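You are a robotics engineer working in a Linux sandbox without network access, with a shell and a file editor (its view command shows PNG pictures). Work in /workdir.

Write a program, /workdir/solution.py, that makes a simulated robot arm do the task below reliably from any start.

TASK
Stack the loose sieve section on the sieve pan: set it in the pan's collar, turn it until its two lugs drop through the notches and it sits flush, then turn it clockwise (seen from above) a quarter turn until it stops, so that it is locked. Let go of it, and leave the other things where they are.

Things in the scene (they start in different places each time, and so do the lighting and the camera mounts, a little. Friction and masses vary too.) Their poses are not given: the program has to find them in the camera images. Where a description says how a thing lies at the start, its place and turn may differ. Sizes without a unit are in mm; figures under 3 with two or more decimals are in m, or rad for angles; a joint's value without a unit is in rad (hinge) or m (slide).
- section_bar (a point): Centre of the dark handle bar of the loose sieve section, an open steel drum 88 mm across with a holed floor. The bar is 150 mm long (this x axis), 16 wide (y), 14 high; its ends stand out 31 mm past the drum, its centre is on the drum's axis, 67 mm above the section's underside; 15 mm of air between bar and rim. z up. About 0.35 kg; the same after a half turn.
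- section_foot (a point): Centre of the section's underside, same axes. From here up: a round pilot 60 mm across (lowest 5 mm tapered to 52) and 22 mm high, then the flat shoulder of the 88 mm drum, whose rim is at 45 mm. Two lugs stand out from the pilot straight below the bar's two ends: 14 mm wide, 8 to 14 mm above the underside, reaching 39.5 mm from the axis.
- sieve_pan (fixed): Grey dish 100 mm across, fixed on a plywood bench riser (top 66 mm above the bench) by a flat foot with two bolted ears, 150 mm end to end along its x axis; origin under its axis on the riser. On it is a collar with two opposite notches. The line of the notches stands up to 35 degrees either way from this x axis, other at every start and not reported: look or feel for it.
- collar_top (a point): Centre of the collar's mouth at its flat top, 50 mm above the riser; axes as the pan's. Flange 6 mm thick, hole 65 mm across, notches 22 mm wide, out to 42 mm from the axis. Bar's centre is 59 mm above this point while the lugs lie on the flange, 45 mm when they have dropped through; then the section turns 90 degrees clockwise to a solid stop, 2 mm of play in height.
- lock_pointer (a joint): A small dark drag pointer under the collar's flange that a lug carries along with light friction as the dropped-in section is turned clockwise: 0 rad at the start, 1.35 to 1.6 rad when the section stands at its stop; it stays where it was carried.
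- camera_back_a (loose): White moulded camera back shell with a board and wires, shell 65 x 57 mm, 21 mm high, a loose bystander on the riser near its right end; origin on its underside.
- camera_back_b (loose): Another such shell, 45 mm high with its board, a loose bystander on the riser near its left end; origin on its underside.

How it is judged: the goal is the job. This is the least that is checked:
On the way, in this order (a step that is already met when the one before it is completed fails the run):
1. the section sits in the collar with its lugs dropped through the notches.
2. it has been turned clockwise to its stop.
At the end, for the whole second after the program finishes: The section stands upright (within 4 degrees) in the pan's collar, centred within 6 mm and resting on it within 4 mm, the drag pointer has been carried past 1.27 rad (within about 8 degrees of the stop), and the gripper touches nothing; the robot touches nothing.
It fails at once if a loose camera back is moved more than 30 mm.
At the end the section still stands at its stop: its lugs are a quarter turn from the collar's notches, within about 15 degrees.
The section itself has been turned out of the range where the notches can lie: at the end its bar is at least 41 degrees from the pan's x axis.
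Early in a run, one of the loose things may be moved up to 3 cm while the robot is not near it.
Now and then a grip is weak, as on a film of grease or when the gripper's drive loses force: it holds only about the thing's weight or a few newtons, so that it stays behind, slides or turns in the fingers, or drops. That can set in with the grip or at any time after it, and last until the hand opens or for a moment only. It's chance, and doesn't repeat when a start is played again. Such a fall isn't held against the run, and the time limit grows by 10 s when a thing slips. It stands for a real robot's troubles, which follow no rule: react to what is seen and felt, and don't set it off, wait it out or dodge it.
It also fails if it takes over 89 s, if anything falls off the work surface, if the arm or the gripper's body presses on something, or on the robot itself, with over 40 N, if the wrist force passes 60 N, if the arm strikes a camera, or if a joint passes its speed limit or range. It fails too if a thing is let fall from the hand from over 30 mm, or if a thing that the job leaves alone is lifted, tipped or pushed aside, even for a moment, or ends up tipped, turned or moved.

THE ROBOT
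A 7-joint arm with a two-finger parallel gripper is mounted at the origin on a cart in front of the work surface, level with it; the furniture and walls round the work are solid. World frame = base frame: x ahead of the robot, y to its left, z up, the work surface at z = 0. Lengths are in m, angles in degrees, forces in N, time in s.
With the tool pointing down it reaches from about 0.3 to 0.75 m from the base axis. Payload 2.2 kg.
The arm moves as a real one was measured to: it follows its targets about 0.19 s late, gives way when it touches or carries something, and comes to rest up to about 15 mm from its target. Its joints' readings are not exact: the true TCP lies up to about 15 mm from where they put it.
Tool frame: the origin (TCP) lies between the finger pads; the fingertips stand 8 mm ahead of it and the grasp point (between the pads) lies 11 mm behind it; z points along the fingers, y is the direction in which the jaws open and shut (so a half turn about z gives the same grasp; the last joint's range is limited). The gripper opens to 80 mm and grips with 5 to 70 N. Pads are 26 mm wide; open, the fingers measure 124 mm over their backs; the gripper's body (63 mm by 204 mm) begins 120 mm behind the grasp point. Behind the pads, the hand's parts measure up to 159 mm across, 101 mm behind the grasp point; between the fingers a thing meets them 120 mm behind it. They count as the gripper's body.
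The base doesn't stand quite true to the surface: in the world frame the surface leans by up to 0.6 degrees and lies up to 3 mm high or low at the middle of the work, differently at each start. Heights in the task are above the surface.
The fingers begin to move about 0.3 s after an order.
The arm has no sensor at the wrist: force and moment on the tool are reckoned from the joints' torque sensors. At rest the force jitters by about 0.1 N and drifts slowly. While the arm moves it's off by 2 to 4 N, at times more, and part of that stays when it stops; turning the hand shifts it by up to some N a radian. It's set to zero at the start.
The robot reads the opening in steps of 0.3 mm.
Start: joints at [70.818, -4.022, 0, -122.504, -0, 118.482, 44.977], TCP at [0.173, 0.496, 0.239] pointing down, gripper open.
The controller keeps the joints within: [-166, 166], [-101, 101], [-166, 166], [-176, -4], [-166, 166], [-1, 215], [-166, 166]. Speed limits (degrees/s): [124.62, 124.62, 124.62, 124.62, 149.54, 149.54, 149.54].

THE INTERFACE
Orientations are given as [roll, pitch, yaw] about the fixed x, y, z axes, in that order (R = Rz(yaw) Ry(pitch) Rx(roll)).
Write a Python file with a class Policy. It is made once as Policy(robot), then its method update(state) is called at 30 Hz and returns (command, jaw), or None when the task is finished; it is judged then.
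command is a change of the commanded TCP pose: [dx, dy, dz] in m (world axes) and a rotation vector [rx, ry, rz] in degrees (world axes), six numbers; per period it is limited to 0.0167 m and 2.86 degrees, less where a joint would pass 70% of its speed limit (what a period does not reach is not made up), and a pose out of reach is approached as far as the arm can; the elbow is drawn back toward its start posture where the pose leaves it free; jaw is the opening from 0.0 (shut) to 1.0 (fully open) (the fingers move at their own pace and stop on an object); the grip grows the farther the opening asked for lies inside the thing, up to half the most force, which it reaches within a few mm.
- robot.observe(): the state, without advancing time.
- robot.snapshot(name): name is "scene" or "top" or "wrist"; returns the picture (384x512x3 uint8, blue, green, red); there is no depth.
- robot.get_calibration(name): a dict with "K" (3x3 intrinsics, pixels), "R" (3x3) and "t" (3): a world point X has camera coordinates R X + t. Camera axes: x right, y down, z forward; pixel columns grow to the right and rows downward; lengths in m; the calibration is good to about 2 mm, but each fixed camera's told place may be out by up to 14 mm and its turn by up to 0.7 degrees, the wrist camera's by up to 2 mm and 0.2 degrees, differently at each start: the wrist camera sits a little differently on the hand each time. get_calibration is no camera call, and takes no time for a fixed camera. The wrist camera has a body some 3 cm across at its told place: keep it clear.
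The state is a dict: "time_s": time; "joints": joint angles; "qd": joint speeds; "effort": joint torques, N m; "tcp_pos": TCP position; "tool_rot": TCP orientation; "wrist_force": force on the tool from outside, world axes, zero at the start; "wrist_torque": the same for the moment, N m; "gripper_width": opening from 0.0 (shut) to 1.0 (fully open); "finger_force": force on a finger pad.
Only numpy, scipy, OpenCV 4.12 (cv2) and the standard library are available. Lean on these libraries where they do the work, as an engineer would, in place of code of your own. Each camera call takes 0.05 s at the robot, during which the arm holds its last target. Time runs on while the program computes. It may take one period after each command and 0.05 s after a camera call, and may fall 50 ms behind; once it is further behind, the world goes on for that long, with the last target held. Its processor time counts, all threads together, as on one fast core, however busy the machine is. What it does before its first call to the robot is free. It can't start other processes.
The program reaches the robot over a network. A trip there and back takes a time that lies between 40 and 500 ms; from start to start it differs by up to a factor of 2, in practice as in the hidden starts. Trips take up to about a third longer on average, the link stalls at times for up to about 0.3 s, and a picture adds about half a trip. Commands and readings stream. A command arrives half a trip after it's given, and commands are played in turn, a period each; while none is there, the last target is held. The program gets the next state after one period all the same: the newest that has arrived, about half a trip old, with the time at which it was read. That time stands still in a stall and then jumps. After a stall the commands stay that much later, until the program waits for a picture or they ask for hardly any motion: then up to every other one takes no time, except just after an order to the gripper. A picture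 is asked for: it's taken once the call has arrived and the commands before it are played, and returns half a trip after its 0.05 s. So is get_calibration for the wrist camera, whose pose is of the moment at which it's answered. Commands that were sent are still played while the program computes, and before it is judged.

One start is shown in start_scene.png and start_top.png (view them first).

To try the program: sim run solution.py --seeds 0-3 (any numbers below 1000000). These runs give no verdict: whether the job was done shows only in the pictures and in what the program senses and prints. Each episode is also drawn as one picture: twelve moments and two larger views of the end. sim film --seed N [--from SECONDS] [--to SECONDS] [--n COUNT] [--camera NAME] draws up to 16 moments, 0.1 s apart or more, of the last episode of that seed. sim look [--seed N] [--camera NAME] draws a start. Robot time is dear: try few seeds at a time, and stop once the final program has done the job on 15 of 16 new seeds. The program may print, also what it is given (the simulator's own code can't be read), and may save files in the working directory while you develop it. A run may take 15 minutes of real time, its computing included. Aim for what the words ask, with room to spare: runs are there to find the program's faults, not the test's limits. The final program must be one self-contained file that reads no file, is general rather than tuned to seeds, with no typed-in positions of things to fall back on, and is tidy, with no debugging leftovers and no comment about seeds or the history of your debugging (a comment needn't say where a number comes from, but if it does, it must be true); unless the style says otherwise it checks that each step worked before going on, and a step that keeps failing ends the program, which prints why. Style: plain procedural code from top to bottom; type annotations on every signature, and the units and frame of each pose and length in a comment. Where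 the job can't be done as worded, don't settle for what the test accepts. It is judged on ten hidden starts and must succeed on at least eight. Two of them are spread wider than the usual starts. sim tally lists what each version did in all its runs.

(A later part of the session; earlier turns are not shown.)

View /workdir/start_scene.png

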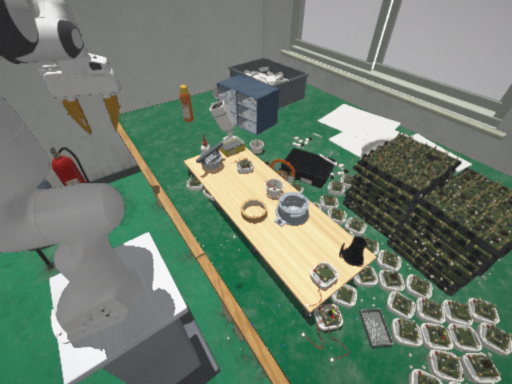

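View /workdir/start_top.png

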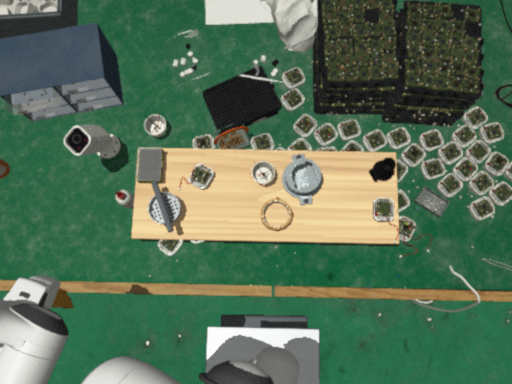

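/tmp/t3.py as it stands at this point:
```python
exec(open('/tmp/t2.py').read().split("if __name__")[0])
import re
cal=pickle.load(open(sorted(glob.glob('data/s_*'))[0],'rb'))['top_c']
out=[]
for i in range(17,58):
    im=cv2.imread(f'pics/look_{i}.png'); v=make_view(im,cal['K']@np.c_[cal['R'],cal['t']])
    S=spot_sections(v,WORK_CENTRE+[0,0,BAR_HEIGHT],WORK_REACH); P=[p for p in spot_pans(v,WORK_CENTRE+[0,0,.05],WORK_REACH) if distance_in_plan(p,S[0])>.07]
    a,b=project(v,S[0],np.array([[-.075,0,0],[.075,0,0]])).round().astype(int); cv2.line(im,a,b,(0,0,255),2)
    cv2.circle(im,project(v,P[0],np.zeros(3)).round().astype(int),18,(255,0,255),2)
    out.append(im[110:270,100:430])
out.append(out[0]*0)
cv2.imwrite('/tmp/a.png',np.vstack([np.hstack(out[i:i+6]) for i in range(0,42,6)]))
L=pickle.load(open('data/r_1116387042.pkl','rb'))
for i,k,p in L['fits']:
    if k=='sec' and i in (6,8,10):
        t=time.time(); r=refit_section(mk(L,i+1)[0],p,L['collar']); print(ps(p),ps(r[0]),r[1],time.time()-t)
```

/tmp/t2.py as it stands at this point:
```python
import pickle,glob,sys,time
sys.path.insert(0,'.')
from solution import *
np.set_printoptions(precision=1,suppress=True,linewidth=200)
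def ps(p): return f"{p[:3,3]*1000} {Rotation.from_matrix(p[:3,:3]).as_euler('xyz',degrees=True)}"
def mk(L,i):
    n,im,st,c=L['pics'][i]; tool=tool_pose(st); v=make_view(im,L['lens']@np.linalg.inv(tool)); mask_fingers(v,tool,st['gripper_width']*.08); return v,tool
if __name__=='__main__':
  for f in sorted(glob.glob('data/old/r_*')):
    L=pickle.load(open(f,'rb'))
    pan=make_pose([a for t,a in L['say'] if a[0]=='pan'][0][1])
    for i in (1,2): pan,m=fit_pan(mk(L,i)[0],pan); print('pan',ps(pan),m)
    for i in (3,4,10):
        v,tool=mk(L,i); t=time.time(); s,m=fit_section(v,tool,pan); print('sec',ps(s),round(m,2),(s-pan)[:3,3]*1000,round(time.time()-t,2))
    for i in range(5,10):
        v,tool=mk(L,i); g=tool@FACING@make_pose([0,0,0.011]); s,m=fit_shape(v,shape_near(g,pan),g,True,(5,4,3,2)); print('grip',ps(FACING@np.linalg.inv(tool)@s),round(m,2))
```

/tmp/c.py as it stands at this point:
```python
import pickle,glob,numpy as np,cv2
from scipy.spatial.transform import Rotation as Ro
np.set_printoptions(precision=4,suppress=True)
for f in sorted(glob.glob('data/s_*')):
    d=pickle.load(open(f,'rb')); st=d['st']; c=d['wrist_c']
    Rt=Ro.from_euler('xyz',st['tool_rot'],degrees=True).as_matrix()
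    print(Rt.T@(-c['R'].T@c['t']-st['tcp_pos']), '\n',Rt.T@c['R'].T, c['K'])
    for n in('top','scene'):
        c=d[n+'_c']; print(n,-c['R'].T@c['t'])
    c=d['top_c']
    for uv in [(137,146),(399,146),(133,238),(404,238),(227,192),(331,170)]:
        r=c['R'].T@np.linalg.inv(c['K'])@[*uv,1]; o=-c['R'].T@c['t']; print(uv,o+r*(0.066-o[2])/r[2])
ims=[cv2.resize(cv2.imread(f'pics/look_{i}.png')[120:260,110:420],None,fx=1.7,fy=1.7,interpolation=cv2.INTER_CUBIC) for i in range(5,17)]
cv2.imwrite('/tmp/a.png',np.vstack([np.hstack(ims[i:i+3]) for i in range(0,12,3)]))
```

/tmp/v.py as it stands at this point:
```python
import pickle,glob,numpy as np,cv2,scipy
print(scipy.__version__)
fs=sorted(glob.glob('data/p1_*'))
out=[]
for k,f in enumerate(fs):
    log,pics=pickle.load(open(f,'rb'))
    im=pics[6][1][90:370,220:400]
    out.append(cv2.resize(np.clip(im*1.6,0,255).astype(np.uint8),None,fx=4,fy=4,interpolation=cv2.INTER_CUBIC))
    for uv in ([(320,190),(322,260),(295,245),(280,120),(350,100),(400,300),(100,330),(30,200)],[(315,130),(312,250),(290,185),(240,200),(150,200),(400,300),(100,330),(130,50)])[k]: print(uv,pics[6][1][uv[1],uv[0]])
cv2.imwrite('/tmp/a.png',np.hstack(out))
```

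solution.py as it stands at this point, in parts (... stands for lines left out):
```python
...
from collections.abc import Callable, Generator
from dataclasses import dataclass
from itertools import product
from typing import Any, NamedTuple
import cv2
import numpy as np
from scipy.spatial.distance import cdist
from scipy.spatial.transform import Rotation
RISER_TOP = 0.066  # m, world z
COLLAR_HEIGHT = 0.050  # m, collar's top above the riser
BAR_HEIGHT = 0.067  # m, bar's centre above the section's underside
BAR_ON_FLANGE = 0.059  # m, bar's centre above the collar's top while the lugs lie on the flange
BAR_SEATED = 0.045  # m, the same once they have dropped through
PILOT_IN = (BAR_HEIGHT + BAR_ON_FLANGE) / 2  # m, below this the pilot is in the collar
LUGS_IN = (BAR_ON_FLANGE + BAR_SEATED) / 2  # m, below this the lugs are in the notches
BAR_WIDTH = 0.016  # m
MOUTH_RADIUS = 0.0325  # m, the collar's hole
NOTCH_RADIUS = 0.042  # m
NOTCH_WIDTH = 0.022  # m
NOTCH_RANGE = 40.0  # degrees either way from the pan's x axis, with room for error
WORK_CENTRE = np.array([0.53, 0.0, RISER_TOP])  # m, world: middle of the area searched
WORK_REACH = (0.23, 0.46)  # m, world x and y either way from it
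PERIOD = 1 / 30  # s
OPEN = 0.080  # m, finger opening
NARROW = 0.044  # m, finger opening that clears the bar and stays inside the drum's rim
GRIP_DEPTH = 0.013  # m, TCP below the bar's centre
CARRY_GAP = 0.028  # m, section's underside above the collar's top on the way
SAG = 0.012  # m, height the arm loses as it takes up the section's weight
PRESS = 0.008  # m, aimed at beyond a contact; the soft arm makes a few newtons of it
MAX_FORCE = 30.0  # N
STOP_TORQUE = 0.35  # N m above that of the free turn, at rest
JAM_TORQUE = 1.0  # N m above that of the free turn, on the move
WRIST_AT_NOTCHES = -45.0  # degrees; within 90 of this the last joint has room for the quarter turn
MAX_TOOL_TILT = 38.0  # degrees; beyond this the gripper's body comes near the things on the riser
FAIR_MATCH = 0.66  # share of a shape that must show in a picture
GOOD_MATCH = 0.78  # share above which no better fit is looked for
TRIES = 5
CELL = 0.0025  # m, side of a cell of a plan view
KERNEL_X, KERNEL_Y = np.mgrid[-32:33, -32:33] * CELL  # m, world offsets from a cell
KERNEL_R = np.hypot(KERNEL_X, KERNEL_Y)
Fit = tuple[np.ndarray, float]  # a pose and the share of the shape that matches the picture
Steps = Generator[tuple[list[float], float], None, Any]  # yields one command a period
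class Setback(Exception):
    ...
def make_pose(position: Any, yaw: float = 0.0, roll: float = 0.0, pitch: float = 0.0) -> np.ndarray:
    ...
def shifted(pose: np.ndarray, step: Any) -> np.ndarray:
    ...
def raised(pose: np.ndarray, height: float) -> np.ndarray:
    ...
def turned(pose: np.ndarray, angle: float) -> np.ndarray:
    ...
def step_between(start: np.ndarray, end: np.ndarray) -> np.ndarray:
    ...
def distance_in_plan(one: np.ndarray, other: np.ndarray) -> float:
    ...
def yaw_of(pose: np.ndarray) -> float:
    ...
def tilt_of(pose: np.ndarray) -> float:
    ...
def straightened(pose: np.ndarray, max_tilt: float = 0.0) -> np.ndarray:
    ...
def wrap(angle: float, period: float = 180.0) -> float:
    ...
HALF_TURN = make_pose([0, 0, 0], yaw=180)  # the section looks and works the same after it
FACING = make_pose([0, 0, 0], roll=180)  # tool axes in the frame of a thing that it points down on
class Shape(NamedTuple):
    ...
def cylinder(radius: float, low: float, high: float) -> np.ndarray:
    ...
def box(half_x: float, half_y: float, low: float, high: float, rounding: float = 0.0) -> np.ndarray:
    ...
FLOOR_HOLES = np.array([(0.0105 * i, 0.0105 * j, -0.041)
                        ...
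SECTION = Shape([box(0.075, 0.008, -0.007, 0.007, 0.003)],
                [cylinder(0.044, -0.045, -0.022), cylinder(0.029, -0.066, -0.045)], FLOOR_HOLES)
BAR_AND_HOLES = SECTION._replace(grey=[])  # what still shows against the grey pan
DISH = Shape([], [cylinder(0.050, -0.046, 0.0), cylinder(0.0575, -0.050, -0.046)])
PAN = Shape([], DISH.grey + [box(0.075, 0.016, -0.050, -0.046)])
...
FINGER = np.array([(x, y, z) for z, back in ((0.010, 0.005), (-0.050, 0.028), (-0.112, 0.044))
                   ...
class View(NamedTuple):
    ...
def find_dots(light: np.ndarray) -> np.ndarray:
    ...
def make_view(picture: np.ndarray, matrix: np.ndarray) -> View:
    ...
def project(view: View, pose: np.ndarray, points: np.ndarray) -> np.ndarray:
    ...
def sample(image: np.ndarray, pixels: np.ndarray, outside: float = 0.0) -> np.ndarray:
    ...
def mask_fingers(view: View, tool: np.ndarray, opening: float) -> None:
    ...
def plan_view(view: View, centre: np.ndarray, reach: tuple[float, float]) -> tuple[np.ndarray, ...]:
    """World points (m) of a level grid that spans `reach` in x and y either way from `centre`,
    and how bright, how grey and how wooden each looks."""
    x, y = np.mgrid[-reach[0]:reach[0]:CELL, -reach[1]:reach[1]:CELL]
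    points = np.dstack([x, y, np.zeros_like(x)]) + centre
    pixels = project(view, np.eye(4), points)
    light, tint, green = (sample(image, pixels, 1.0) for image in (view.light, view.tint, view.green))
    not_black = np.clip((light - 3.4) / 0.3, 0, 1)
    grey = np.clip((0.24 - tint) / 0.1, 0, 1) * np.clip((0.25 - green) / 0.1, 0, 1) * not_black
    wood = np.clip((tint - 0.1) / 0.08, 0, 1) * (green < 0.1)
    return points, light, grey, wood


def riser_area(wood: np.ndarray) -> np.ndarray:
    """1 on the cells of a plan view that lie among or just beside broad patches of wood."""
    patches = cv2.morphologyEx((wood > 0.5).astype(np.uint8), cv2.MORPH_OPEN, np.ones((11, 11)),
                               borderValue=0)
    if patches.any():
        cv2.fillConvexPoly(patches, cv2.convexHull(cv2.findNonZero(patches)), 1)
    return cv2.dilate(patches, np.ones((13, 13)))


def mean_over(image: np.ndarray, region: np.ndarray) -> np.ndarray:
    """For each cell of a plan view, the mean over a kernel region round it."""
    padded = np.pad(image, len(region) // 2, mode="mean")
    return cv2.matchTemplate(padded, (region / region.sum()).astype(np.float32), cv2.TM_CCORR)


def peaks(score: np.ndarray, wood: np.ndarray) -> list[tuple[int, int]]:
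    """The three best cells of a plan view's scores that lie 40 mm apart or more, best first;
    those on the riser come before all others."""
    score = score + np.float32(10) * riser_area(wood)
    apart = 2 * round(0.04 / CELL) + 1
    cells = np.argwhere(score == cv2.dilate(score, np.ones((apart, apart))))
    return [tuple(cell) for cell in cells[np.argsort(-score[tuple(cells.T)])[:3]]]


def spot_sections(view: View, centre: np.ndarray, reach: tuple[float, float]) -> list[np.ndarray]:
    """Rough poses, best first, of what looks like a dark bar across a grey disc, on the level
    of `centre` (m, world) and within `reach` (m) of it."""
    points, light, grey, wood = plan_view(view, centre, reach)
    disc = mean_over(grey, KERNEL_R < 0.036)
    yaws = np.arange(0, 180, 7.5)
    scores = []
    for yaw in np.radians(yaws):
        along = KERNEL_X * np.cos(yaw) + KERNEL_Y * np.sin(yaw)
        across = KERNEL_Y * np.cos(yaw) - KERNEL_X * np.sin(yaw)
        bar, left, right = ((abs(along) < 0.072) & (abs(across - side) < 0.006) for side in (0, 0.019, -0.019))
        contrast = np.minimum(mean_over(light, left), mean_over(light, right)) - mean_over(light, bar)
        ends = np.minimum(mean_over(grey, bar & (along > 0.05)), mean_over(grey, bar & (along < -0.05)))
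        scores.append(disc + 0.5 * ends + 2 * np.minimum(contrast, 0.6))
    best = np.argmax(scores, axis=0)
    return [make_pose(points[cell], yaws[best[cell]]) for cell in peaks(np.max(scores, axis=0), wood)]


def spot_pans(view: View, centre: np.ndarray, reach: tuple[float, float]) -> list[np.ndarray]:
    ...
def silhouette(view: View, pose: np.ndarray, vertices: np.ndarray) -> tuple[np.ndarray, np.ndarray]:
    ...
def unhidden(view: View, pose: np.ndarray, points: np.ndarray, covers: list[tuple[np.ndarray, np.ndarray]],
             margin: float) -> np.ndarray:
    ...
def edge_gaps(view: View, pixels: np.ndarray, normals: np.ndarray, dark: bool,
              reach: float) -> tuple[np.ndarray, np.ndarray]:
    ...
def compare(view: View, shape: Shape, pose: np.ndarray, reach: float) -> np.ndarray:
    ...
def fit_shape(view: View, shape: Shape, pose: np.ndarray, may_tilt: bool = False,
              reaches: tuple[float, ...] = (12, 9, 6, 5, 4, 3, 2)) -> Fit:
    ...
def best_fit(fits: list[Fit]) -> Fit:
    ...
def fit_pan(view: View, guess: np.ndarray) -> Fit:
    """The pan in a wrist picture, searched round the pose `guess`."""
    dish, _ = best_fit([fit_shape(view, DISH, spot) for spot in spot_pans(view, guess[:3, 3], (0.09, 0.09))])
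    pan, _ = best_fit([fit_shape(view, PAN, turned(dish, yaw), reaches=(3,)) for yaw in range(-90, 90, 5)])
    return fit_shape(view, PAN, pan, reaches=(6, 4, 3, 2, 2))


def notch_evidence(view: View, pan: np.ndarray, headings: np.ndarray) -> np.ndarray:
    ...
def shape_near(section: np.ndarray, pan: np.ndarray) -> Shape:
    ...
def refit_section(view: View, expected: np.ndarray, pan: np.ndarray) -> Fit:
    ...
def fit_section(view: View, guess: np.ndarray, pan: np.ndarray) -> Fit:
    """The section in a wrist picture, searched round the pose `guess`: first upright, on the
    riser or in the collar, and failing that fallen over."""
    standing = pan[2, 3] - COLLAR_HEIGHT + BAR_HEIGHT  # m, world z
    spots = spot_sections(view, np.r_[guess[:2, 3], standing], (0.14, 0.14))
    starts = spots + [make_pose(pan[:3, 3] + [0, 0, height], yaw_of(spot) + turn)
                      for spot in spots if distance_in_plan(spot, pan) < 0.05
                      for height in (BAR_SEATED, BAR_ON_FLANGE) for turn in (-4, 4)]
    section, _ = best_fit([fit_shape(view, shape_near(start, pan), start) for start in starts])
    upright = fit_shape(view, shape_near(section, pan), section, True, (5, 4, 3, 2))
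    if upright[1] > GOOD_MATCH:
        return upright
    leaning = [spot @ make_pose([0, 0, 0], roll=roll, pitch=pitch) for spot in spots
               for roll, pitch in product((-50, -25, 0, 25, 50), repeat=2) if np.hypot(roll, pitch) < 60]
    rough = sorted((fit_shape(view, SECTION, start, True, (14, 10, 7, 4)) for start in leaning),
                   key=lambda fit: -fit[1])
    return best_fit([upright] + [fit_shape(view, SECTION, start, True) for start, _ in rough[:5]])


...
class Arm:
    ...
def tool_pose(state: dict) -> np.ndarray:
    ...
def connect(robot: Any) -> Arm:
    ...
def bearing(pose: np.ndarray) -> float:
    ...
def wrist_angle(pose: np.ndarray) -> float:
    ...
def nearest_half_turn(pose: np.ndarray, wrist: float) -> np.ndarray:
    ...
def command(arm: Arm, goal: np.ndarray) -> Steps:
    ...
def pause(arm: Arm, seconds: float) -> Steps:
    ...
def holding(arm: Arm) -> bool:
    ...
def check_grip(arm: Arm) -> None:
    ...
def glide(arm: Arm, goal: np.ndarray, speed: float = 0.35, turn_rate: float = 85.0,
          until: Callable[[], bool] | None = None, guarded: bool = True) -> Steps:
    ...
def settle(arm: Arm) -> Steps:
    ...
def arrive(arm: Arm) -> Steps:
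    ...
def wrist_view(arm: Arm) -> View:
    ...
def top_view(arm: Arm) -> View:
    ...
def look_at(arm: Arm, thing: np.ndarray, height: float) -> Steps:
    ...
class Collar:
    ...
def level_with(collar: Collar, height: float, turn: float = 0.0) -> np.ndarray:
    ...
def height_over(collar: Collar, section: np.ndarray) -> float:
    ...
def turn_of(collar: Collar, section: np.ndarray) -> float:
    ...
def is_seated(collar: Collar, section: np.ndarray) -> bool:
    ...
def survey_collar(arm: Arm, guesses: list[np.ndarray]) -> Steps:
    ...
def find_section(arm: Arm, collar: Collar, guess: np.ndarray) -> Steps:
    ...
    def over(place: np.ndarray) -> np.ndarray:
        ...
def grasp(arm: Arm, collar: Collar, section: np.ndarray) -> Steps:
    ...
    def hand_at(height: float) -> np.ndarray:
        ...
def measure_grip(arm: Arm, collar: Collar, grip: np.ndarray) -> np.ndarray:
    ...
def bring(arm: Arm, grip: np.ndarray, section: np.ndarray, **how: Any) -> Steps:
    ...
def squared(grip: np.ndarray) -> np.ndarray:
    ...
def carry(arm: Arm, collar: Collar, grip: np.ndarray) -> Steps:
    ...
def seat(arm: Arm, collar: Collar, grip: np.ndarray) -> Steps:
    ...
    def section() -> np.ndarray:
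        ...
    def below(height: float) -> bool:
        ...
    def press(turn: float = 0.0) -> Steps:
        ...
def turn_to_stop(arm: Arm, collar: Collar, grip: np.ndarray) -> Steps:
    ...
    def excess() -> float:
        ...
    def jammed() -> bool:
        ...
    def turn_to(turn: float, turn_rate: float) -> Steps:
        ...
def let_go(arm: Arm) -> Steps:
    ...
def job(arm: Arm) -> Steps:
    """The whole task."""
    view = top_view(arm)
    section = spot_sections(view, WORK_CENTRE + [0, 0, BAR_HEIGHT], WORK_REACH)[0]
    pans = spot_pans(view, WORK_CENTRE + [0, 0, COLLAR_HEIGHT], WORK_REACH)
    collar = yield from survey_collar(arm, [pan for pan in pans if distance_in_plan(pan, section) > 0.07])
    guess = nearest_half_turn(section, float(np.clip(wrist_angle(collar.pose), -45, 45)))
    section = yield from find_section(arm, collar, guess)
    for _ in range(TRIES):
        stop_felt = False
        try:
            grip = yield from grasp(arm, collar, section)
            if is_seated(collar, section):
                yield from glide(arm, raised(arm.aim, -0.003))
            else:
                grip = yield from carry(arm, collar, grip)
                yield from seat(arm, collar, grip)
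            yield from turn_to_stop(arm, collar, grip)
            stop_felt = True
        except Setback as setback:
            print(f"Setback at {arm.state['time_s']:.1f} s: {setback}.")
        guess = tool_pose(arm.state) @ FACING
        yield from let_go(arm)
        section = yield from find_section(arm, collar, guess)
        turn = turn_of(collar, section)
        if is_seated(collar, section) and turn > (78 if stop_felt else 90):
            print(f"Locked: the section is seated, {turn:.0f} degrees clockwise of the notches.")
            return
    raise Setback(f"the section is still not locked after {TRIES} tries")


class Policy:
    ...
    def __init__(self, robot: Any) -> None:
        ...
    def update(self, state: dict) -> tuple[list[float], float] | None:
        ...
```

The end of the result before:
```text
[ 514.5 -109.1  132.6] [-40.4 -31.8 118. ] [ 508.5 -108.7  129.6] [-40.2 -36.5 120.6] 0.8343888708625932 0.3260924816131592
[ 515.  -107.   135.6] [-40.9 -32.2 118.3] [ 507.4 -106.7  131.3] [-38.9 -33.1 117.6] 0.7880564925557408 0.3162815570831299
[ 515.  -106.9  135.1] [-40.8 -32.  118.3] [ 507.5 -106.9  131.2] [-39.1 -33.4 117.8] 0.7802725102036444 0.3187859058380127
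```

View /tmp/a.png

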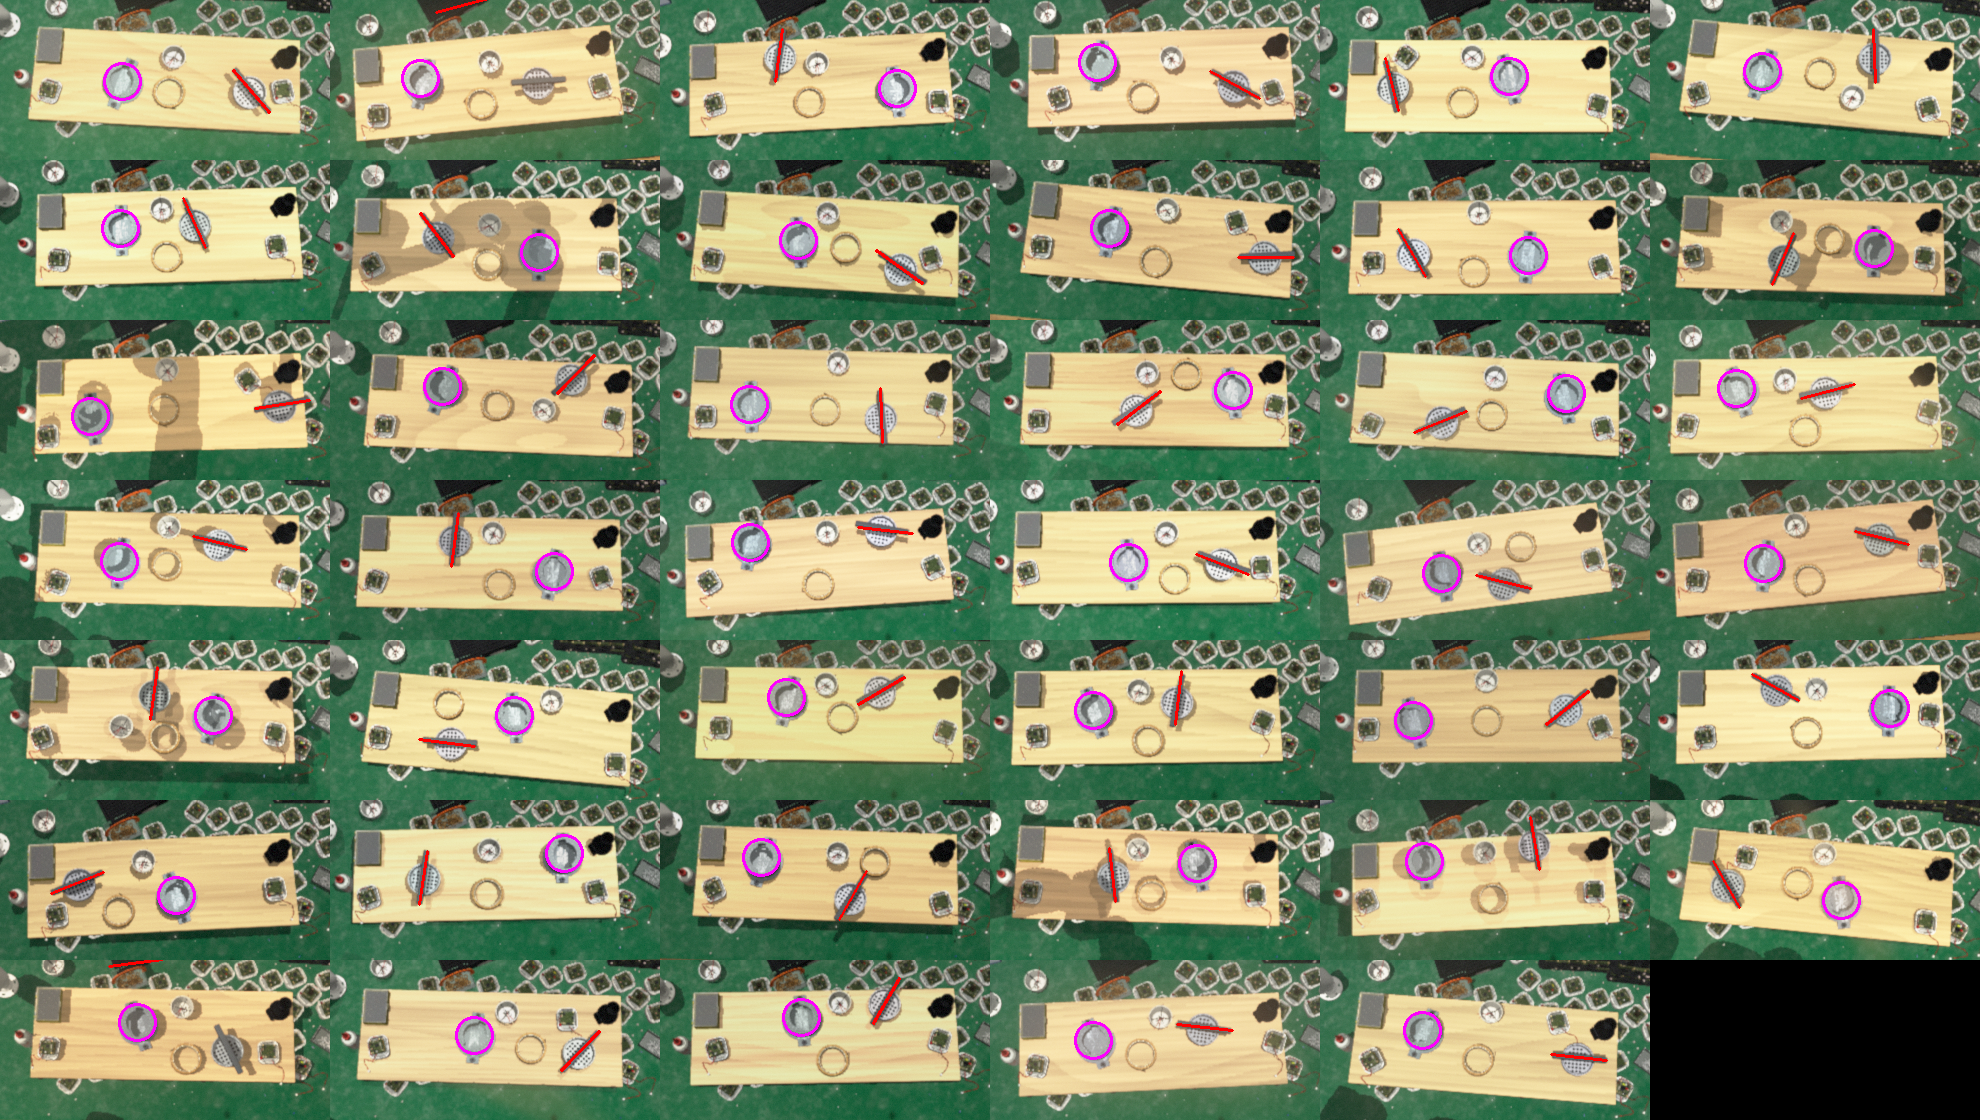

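```bash
cd /workdir; cat > /tmp/t4.py <<'E'
exec(open('/tmp/t2.py').read().split("if __name__")[0])
cal=pickle.load(open(sorted(glob.glob('data/s_*'))[0],'rb'))['top_c']
out=[]
for i in (18,53,24,49):
    im=cv2.imread(f'pics/look_{i}.png'); v=make_view(im,cal['K']@np.c_[cal['R'],cal['t']])
    p,l,g,w=plan_view(v,WORK_CENTRE+[0,0,BAR_HEIGHT],WORK_REACH)
    px=project(v,np.eye(4),p); c=cv2.remap(im,px.astype(np.float32),None,1)
    gr=lambda a:cv2.cvtColor(np.clip(a*255,0,255).astype(np.uint8),cv2.COLOR_GRAY2BGR)
    out.append(np.hstack([c,gr(sample(v.tint,px)*2+.2),gr(g),gr(w*.6+.4*riser_area(w))]))
    print(i,np.percentile(l[w>.9],[5,20,50,90]),np.percentile(sample(v.tint,px)[(l>5.1)&(w>.5)]*100,[5,50,90]))
cv2.imwrite('/tmp/a.png',cv2.resize(np.vstack(out),None,fx=1.3,fy=1.3))
E
python3 /tmp/t4.py
```

View /tmp/a.png

```text
18 [4.6 4.9 5.5 5.6] [21.4 32.1 36.1]
53 [4.6 5.1 5.5 5.5] [15.7 38.2 40.3]
24 [4.6 5.2 5.3 5.6] [25.7 33.4 36.1]
49 [4.4 5.1 5.5 5.5] [32.7 36.9 38.8]
```

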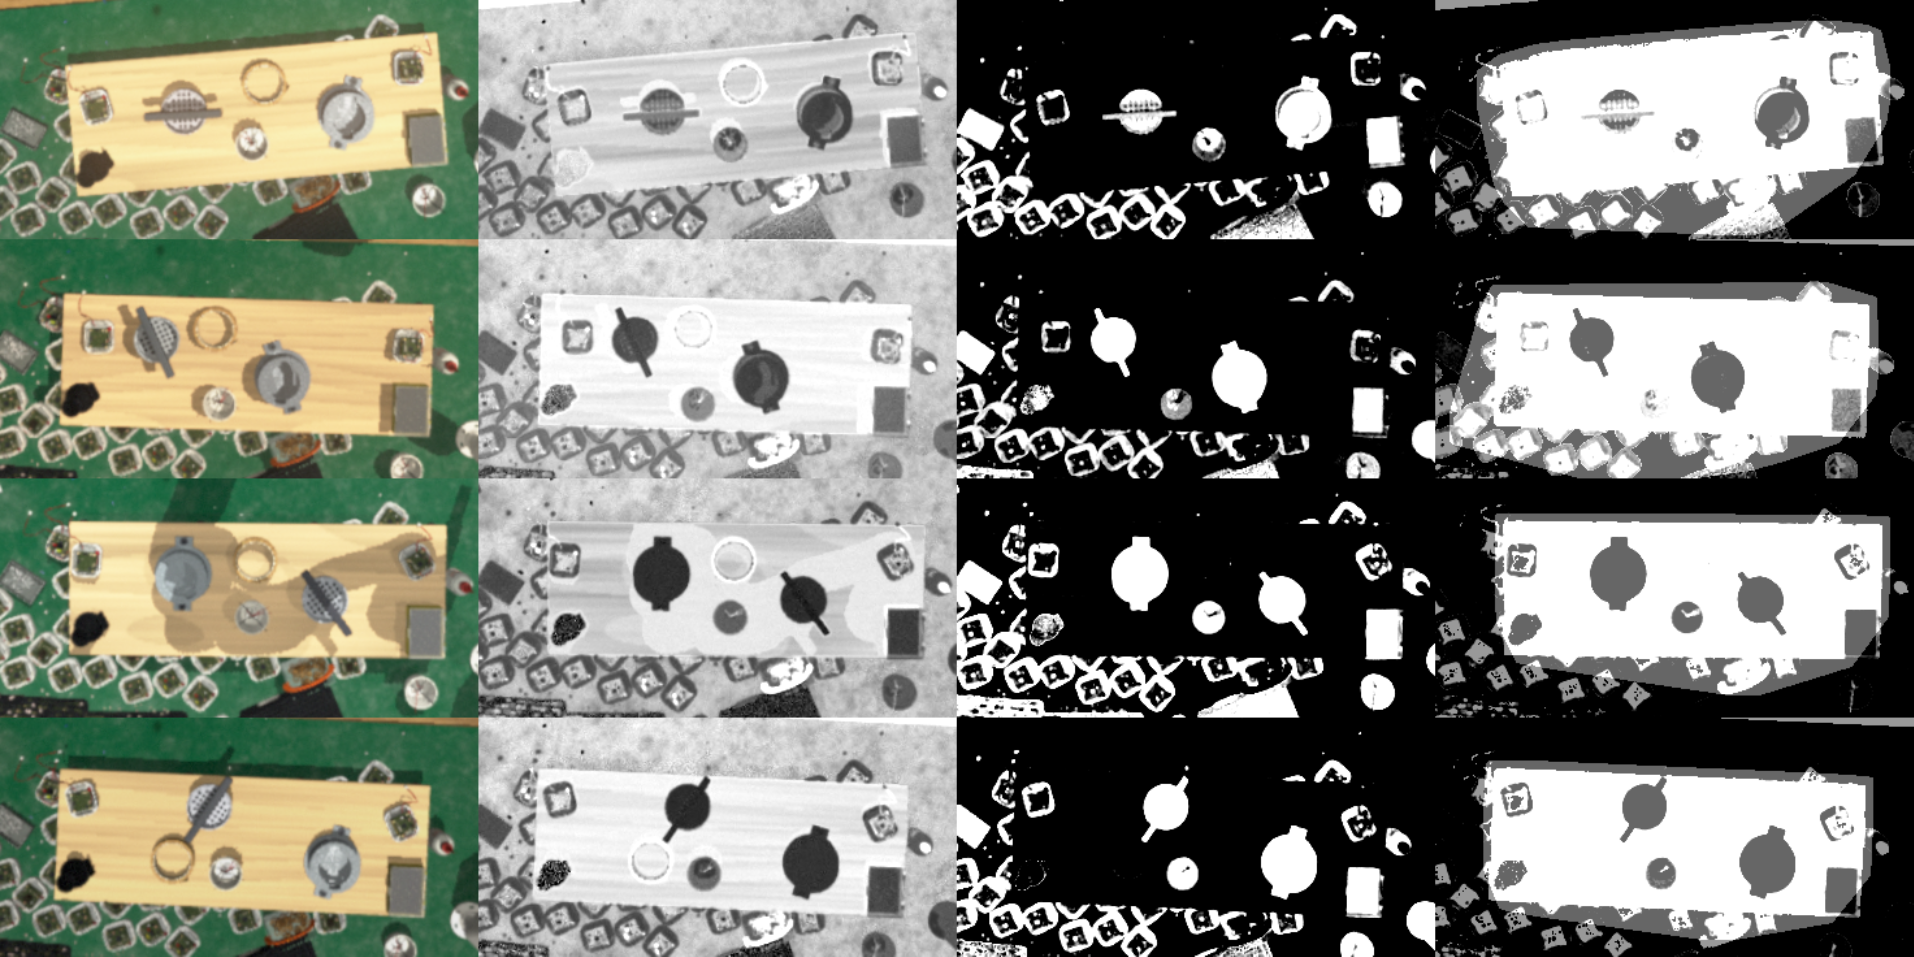

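```bash
cd /workdir; python3 - <<'E'
s=open('solution.py').read()
def rep(a,b):
    global s
    assert s.count(a)==1,a
    s=s.replace(a,b)
rep('np.pad(image, len(region) // 2, mode="mean")','np.pad(image, len(region) // 2)')
rep('np.clip((0.24 - tint) / 0.1, 0, 1)','np.clip((0.27 - tint) / 0.12, 0, 1)')
rep('wood = np.clip((tint - 0.1) / 0.08, 0, 1) * (green < 0.1)','wood = np.clip((tint - 0.16) / 0.08, 0, 1) * (green < 0.05) * (light > 4.3)')
rep('''    disc = mean_over(grey, KERNEL_R < 0.036)
''','''    wood_round = mean_over(wood, (KERNEL_R > 0.056) & (KERNEL_R < 0.078))
    disc = mean_over(grey, KERNEL_R < 0.036) + np.minimum(wood_round, 0.5)
''')
rep("np.minimum(contrast, 0.6)","np.minimum(contrast, 0.5)")
rep("standing], (0.14, 0.14))","standing], (0.17, 0.17))")
rep("(0.09, 0.09))])","(0.12, 0.12))])")
rep('''def riser_area(wood: np.ndarray) -> np.ndarray:
    """1 on the cells of a plan view that lie among or just beside broad patches of wood."""
    patches = cv2.morphologyEx((wood > 0.5).astype(np.uint8), cv2.MORPH_OPEN, np.ones((11, 11)),
                               borderValue=0)''','''def riser_area(wood: np.ndarray) -> np.ndarray:
    """1 on the cells of a plan view that lie among or just beside broad patches of wood."""
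    patches = cv2.morphologyEx((wood > 0.5).astype(np.uint8), cv2.MORPH_OPEN, np.ones((15, 15)), borderValue=0)''')
rep("np.float32(10) * riser_area","np.float32(1) * riser_area")
rep('''    """The three best cells of a plan view's scores that lie 40 mm apart or more, best first;
    those on the riser come before all others."""
    score = score + np.float32(1) * riser_area(wood)''','''    """The three best cells of a plan view's scores that lie 40 mm apart or more, best first;
    those on the riser are favoured."""
    score = score + riser_area(wood)''')
open('solution.py','w').write(s)
E
cat > /tmp/t5.py <<'E'
exec(open('/tmp/t2.py').read().split("if __name__")[0])
import solution
cal=pickle.load(open(sorted(glob.glob('data/s_*'))[0],'rb'))['top_c']
pk=solution.peaks; last=[]
def spy(score,wood):
    c=pk(score,wood); s=score+riser_area(wood); last.append([s[x] for x in c]); return c
solution.peaks=spy
out=[];ms=[]
for i in [1,2,3]+list(range(5,58)):
    im=cv2.imread(f'pics/look_{i}.png'); v=make_view(im,cal['K']@np.c_[cal['R'],cal['t']])
    S=spot_sections(v,WORK_CENTRE+[0,0,BAR_HEIGHT],WORK_REACH); PP=spot_pans(v,WORK_CENTRE+[0,0,.05],WORK_REACH)
    k=[j for j,p in enumerate(PP) if distance_in_plan(p,S[0])>.07]; P=[PP[j] for j in k]
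    ms.append((i,last[-2][0],last[-2][0]-last[-2][1],last[-1][k[0]]-last[-1][k[1]]))
    a,b=project(v,S[0],np.array([[-.075,0,0],[.075,0,0]])).round().astype(int); cv2.line(im,a,b,(0,0,255),2)
    cv2.circle(im,project(v,P[0],np.zeros(3)).round().astype(int),18,(255,0,255),2)
    out.append(im[110:270,110:420])
np.set_printoptions(precision=2)
ms=np.array(ms); print(ms[np.argsort(ms[:,2])[:6]],ms[np.argsort(ms[:,3])[:4]])
cv2.imwrite('/tmp/a.png',cv2.resize(np.vstack([np.hstack(out[i:i+7]) for i in range(0,56,7)]),None,fx=.85,fy=.85))
E
python3 /tmp/t5.py
```

View /tmp/a.png

```text
[[18.    3.1   0.06  0.39]
 [53.    3.33  0.14  0.47]
 [51.    3.7   0.34  0.4 ]
 [ 3.    3.83  0.4   0.38]
 [32.    3.47  0.43  0.33]
 [30.    3.71  0.45  0.39]] [[ 6.    3.9   0.77  0.24]
 [48.    3.89  0.64  0.26]
 [33.    3.57  0.54  0.3 ]
 [22.    3.85  0.75  0.3 ]]
```

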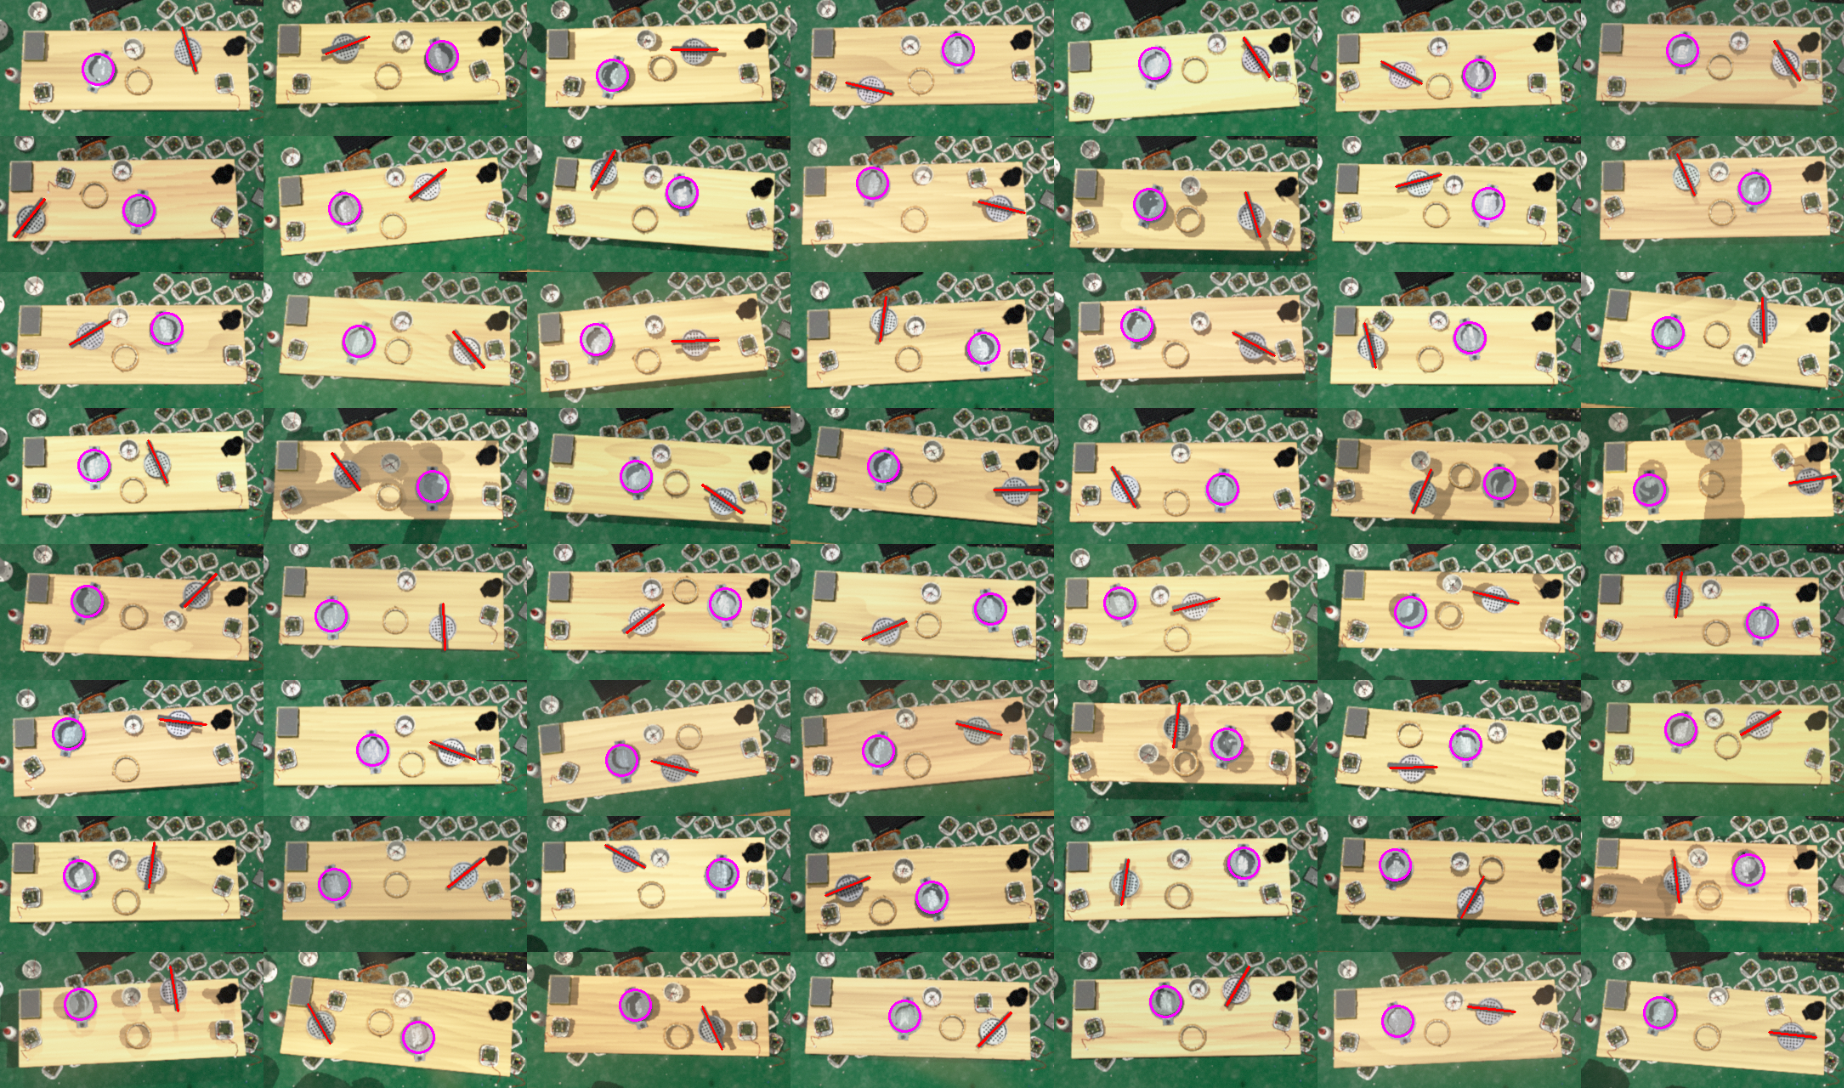

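```bash
cd /workdir; python3 - <<'E'
s=open('solution.py').read()
def rep(a,b):
    global s
    assert s.count(a)==1,a
    s=s.replace(a,b)
rep("(KERNEL_R > 0.056) & (KERNEL_R < 0.078))","(KERNEL_R > 0.047) & (KERNEL_R < 0.060))")
a=s.index("    section = spot_sections(view, WORK_CENTRE"); b=s.index("    guess = nearest_half_turn(section, float")
s=s[:a]+'''    sections = spot_sections(view, WORK_CENTRE + [0, 0, BAR_HEIGHT], WORK_REACH)
    pans = spot_pans(view, WORK_CENTRE + [0, 0, COLLAR_HEIGHT], WORK_REACH)
    pans.sort(key=lambda pan: distance_in_plan(pan, sections[0]) < 0.07)  # both are grey discs
    collar = yield from survey_collar(arm, pans)
    section = min(sections, key=lambda spot: distance_in_plan(spot, collar.pose) < 0.09)
'''+s[b:]
open('solution.py','w').write(s)
E
python3 /tmp/t5.py; cat solution.py dev/wrap.py > dev/logged.py; for s in 15 100 135; do sim run dev/logged.py --seeds $s | grep -v drawn; done
```

```text
[[18.    3.1   0.07  0.39]
 [53.    3.33  0.25  0.47]
 [20.    3.59  0.46  0.35]
 [ 2.    3.65  0.47  0.36]
 [ 3.    3.83  0.51  0.38]
 [51.    3.7   0.53  0.4 ]] [[ 6.    3.9   0.81  0.24]
 [48.    3.89  0.72  0.26]
 [33.    3.57  0.61  0.3 ]
 [22.    3.85  0.98  0.3 ]]
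seed 15: ran (32.61 s, 1.0 s of it while the program computed)
  peaks (forces smoothed over 0.04 s; joint_speed as a share of its limit): {'wrist_N': 9.18, 'joint_speed': 0.58}
  printed:
    0.1 lag 0.47
    3.5 pan [518.2 115.4 122. ] [  0.   0. -21.] 0.91
    7.4 pan [518.7 113.1 117.4] [  0.    0.  -20.9] 0.86
    7.4 collar [518.7 113.1 117.4] [  0.   0. 163.]
    11.2 sec [ 512.2 -230.9  140. ] [-1.9 -1.9 39.4] 0.96 rel [  -6.5 -343.9   22.6]
    15.7 grasp [-2.5  0.  11.3] [-0. -0.  0.] w 13.5 35.0
    17.3 grip [-1.4  1.6 10.2] [-1.6 -0.   0.1]
    20.8 grip [-1.5  1.5  9. ] [-1.5  0.2  0. ]
    21.8 hover [-0.9 -1.4 71.8] [-0.2 -0.2 -0.1]
    23.7 seat [ 0.5 -1.  47.9] [-0.   0.1  0.3]
    27.3 stop [ 7.5 -1.1 48.2] [  0.7   1.3 -99. ] Mz 0.84 q7 -5.41
    31.1 sec [513.6 113.6 164.8] [-1.9 -0.1 70.6] 0.92 rel [-5.1  0.5 47.4]
    Locked: the section is seated, 92 degrees clockwise of the notches.
    data/r_1489738567.pkl
1 run
seed 100: ran (33.31 s, 0.54 s of it while the program computed)
  peaks (forces smoothed over 0.04 s; joint_speed as a share of its limit): {'wrist_N': 11.36, 'joint_speed': 0.57}
  printed:
    0.1 lag 0.55
    3.6 pan [550.  172.9 123.4] [  0.    0.  -20.9] 0.81
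    7.7 pan [552.8 174.7 117.7] [  0.   0. -18.] 0.9
    7.7 collar [552.8 174.7 117.7] [  0.   0. 168.]
    11.0 sec [ 516.3 -138.4  140.9] [-1.2  2.  86.5] 0.95 rel [ -36.5 -313.2   23.2]
    15.7 grasp [ 1.   0.  12.2] [-0.  -0.3  0. ] w 13.5 34.99
    17.5 grip [ 2.7  0.4 11.9] [-0.7  0.6 -0. ]
    20.9 grip [ 2.7 -0.2  7.4] [-0.6  2.4 -0.1]
    21.8 hover [-1.2 -0.9 73. ] [ 0.  -0.3 -0.1]
    23.8 seat [-1.4 -1.3 44.9] [0.2 0.1 0.2]
    27.5 stop [ 5.9  1.8 45.8] [  0.8   2.  -98.5] Mz 0.89 q7 -6.22
    31.8 sec [550.2 173.4 164.5] [-1.7  0.4 78.3] 0.85 rel [-2.6 -1.4 46.8]
    Locked: the section is seated, 90 degrees clockwise of the notches.
    data/r_1540409088.pkl
1 run
seed 135: ran (34.08 s, 0.82 s of it while the program computed)
  peaks (forces smoothed over 0.04 s; joint_speed as a share of its limit): {'wrist_N': 8.86, 'joint_speed': 0.57}
  printed:
    0.1 lag 0.52
    3.9 pan [559.3  66.4 116.9] [ 0.   0.  19.4] 0.9
    7.9 pan [561.   67.5 114.2] [ 0.   0.  17.5] 0.9
    7.9 collar [561.   67.5 114.2] [  0.   0. 171.]
    12.0 sec [ 489.8 -195.4  141.2] [-2.7 -1.6 25.4] 0.98 rel [ -71.2 -262.9   27.1]
    16.5 grasp [-1.6  0.  10. ] [-0.  -0.3  0. ] w 13.79 35.0
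    18.2 grip [-0.6  0.5  9.9] [-1.6 -0.6  0.3]
    22.2 grip [-0.5  0.3  6.8] [-1.3  0.5 -0. ]
    23.2 hover [-2.6 -0.6 73. ] [-0.  -0.2 -0.1]
    25.1 seat [-0.8 -1.6 47.2] [0.1 0.1 0.2]
    28.8 stop [ 5.9 -1.1 47. ] [  0.8   1.4 -99. ] Mz 0.75 q7 -19.09
    32.5 sec [558.4  65.3 161.4] [-1.8  1.4 80.8] 0.86 rel [-2.5 -2.1 47.3]
    Locked: the section is seated, 90 degrees clockwise of the notches.
    data/r_1586186343.pkl
1 run
```

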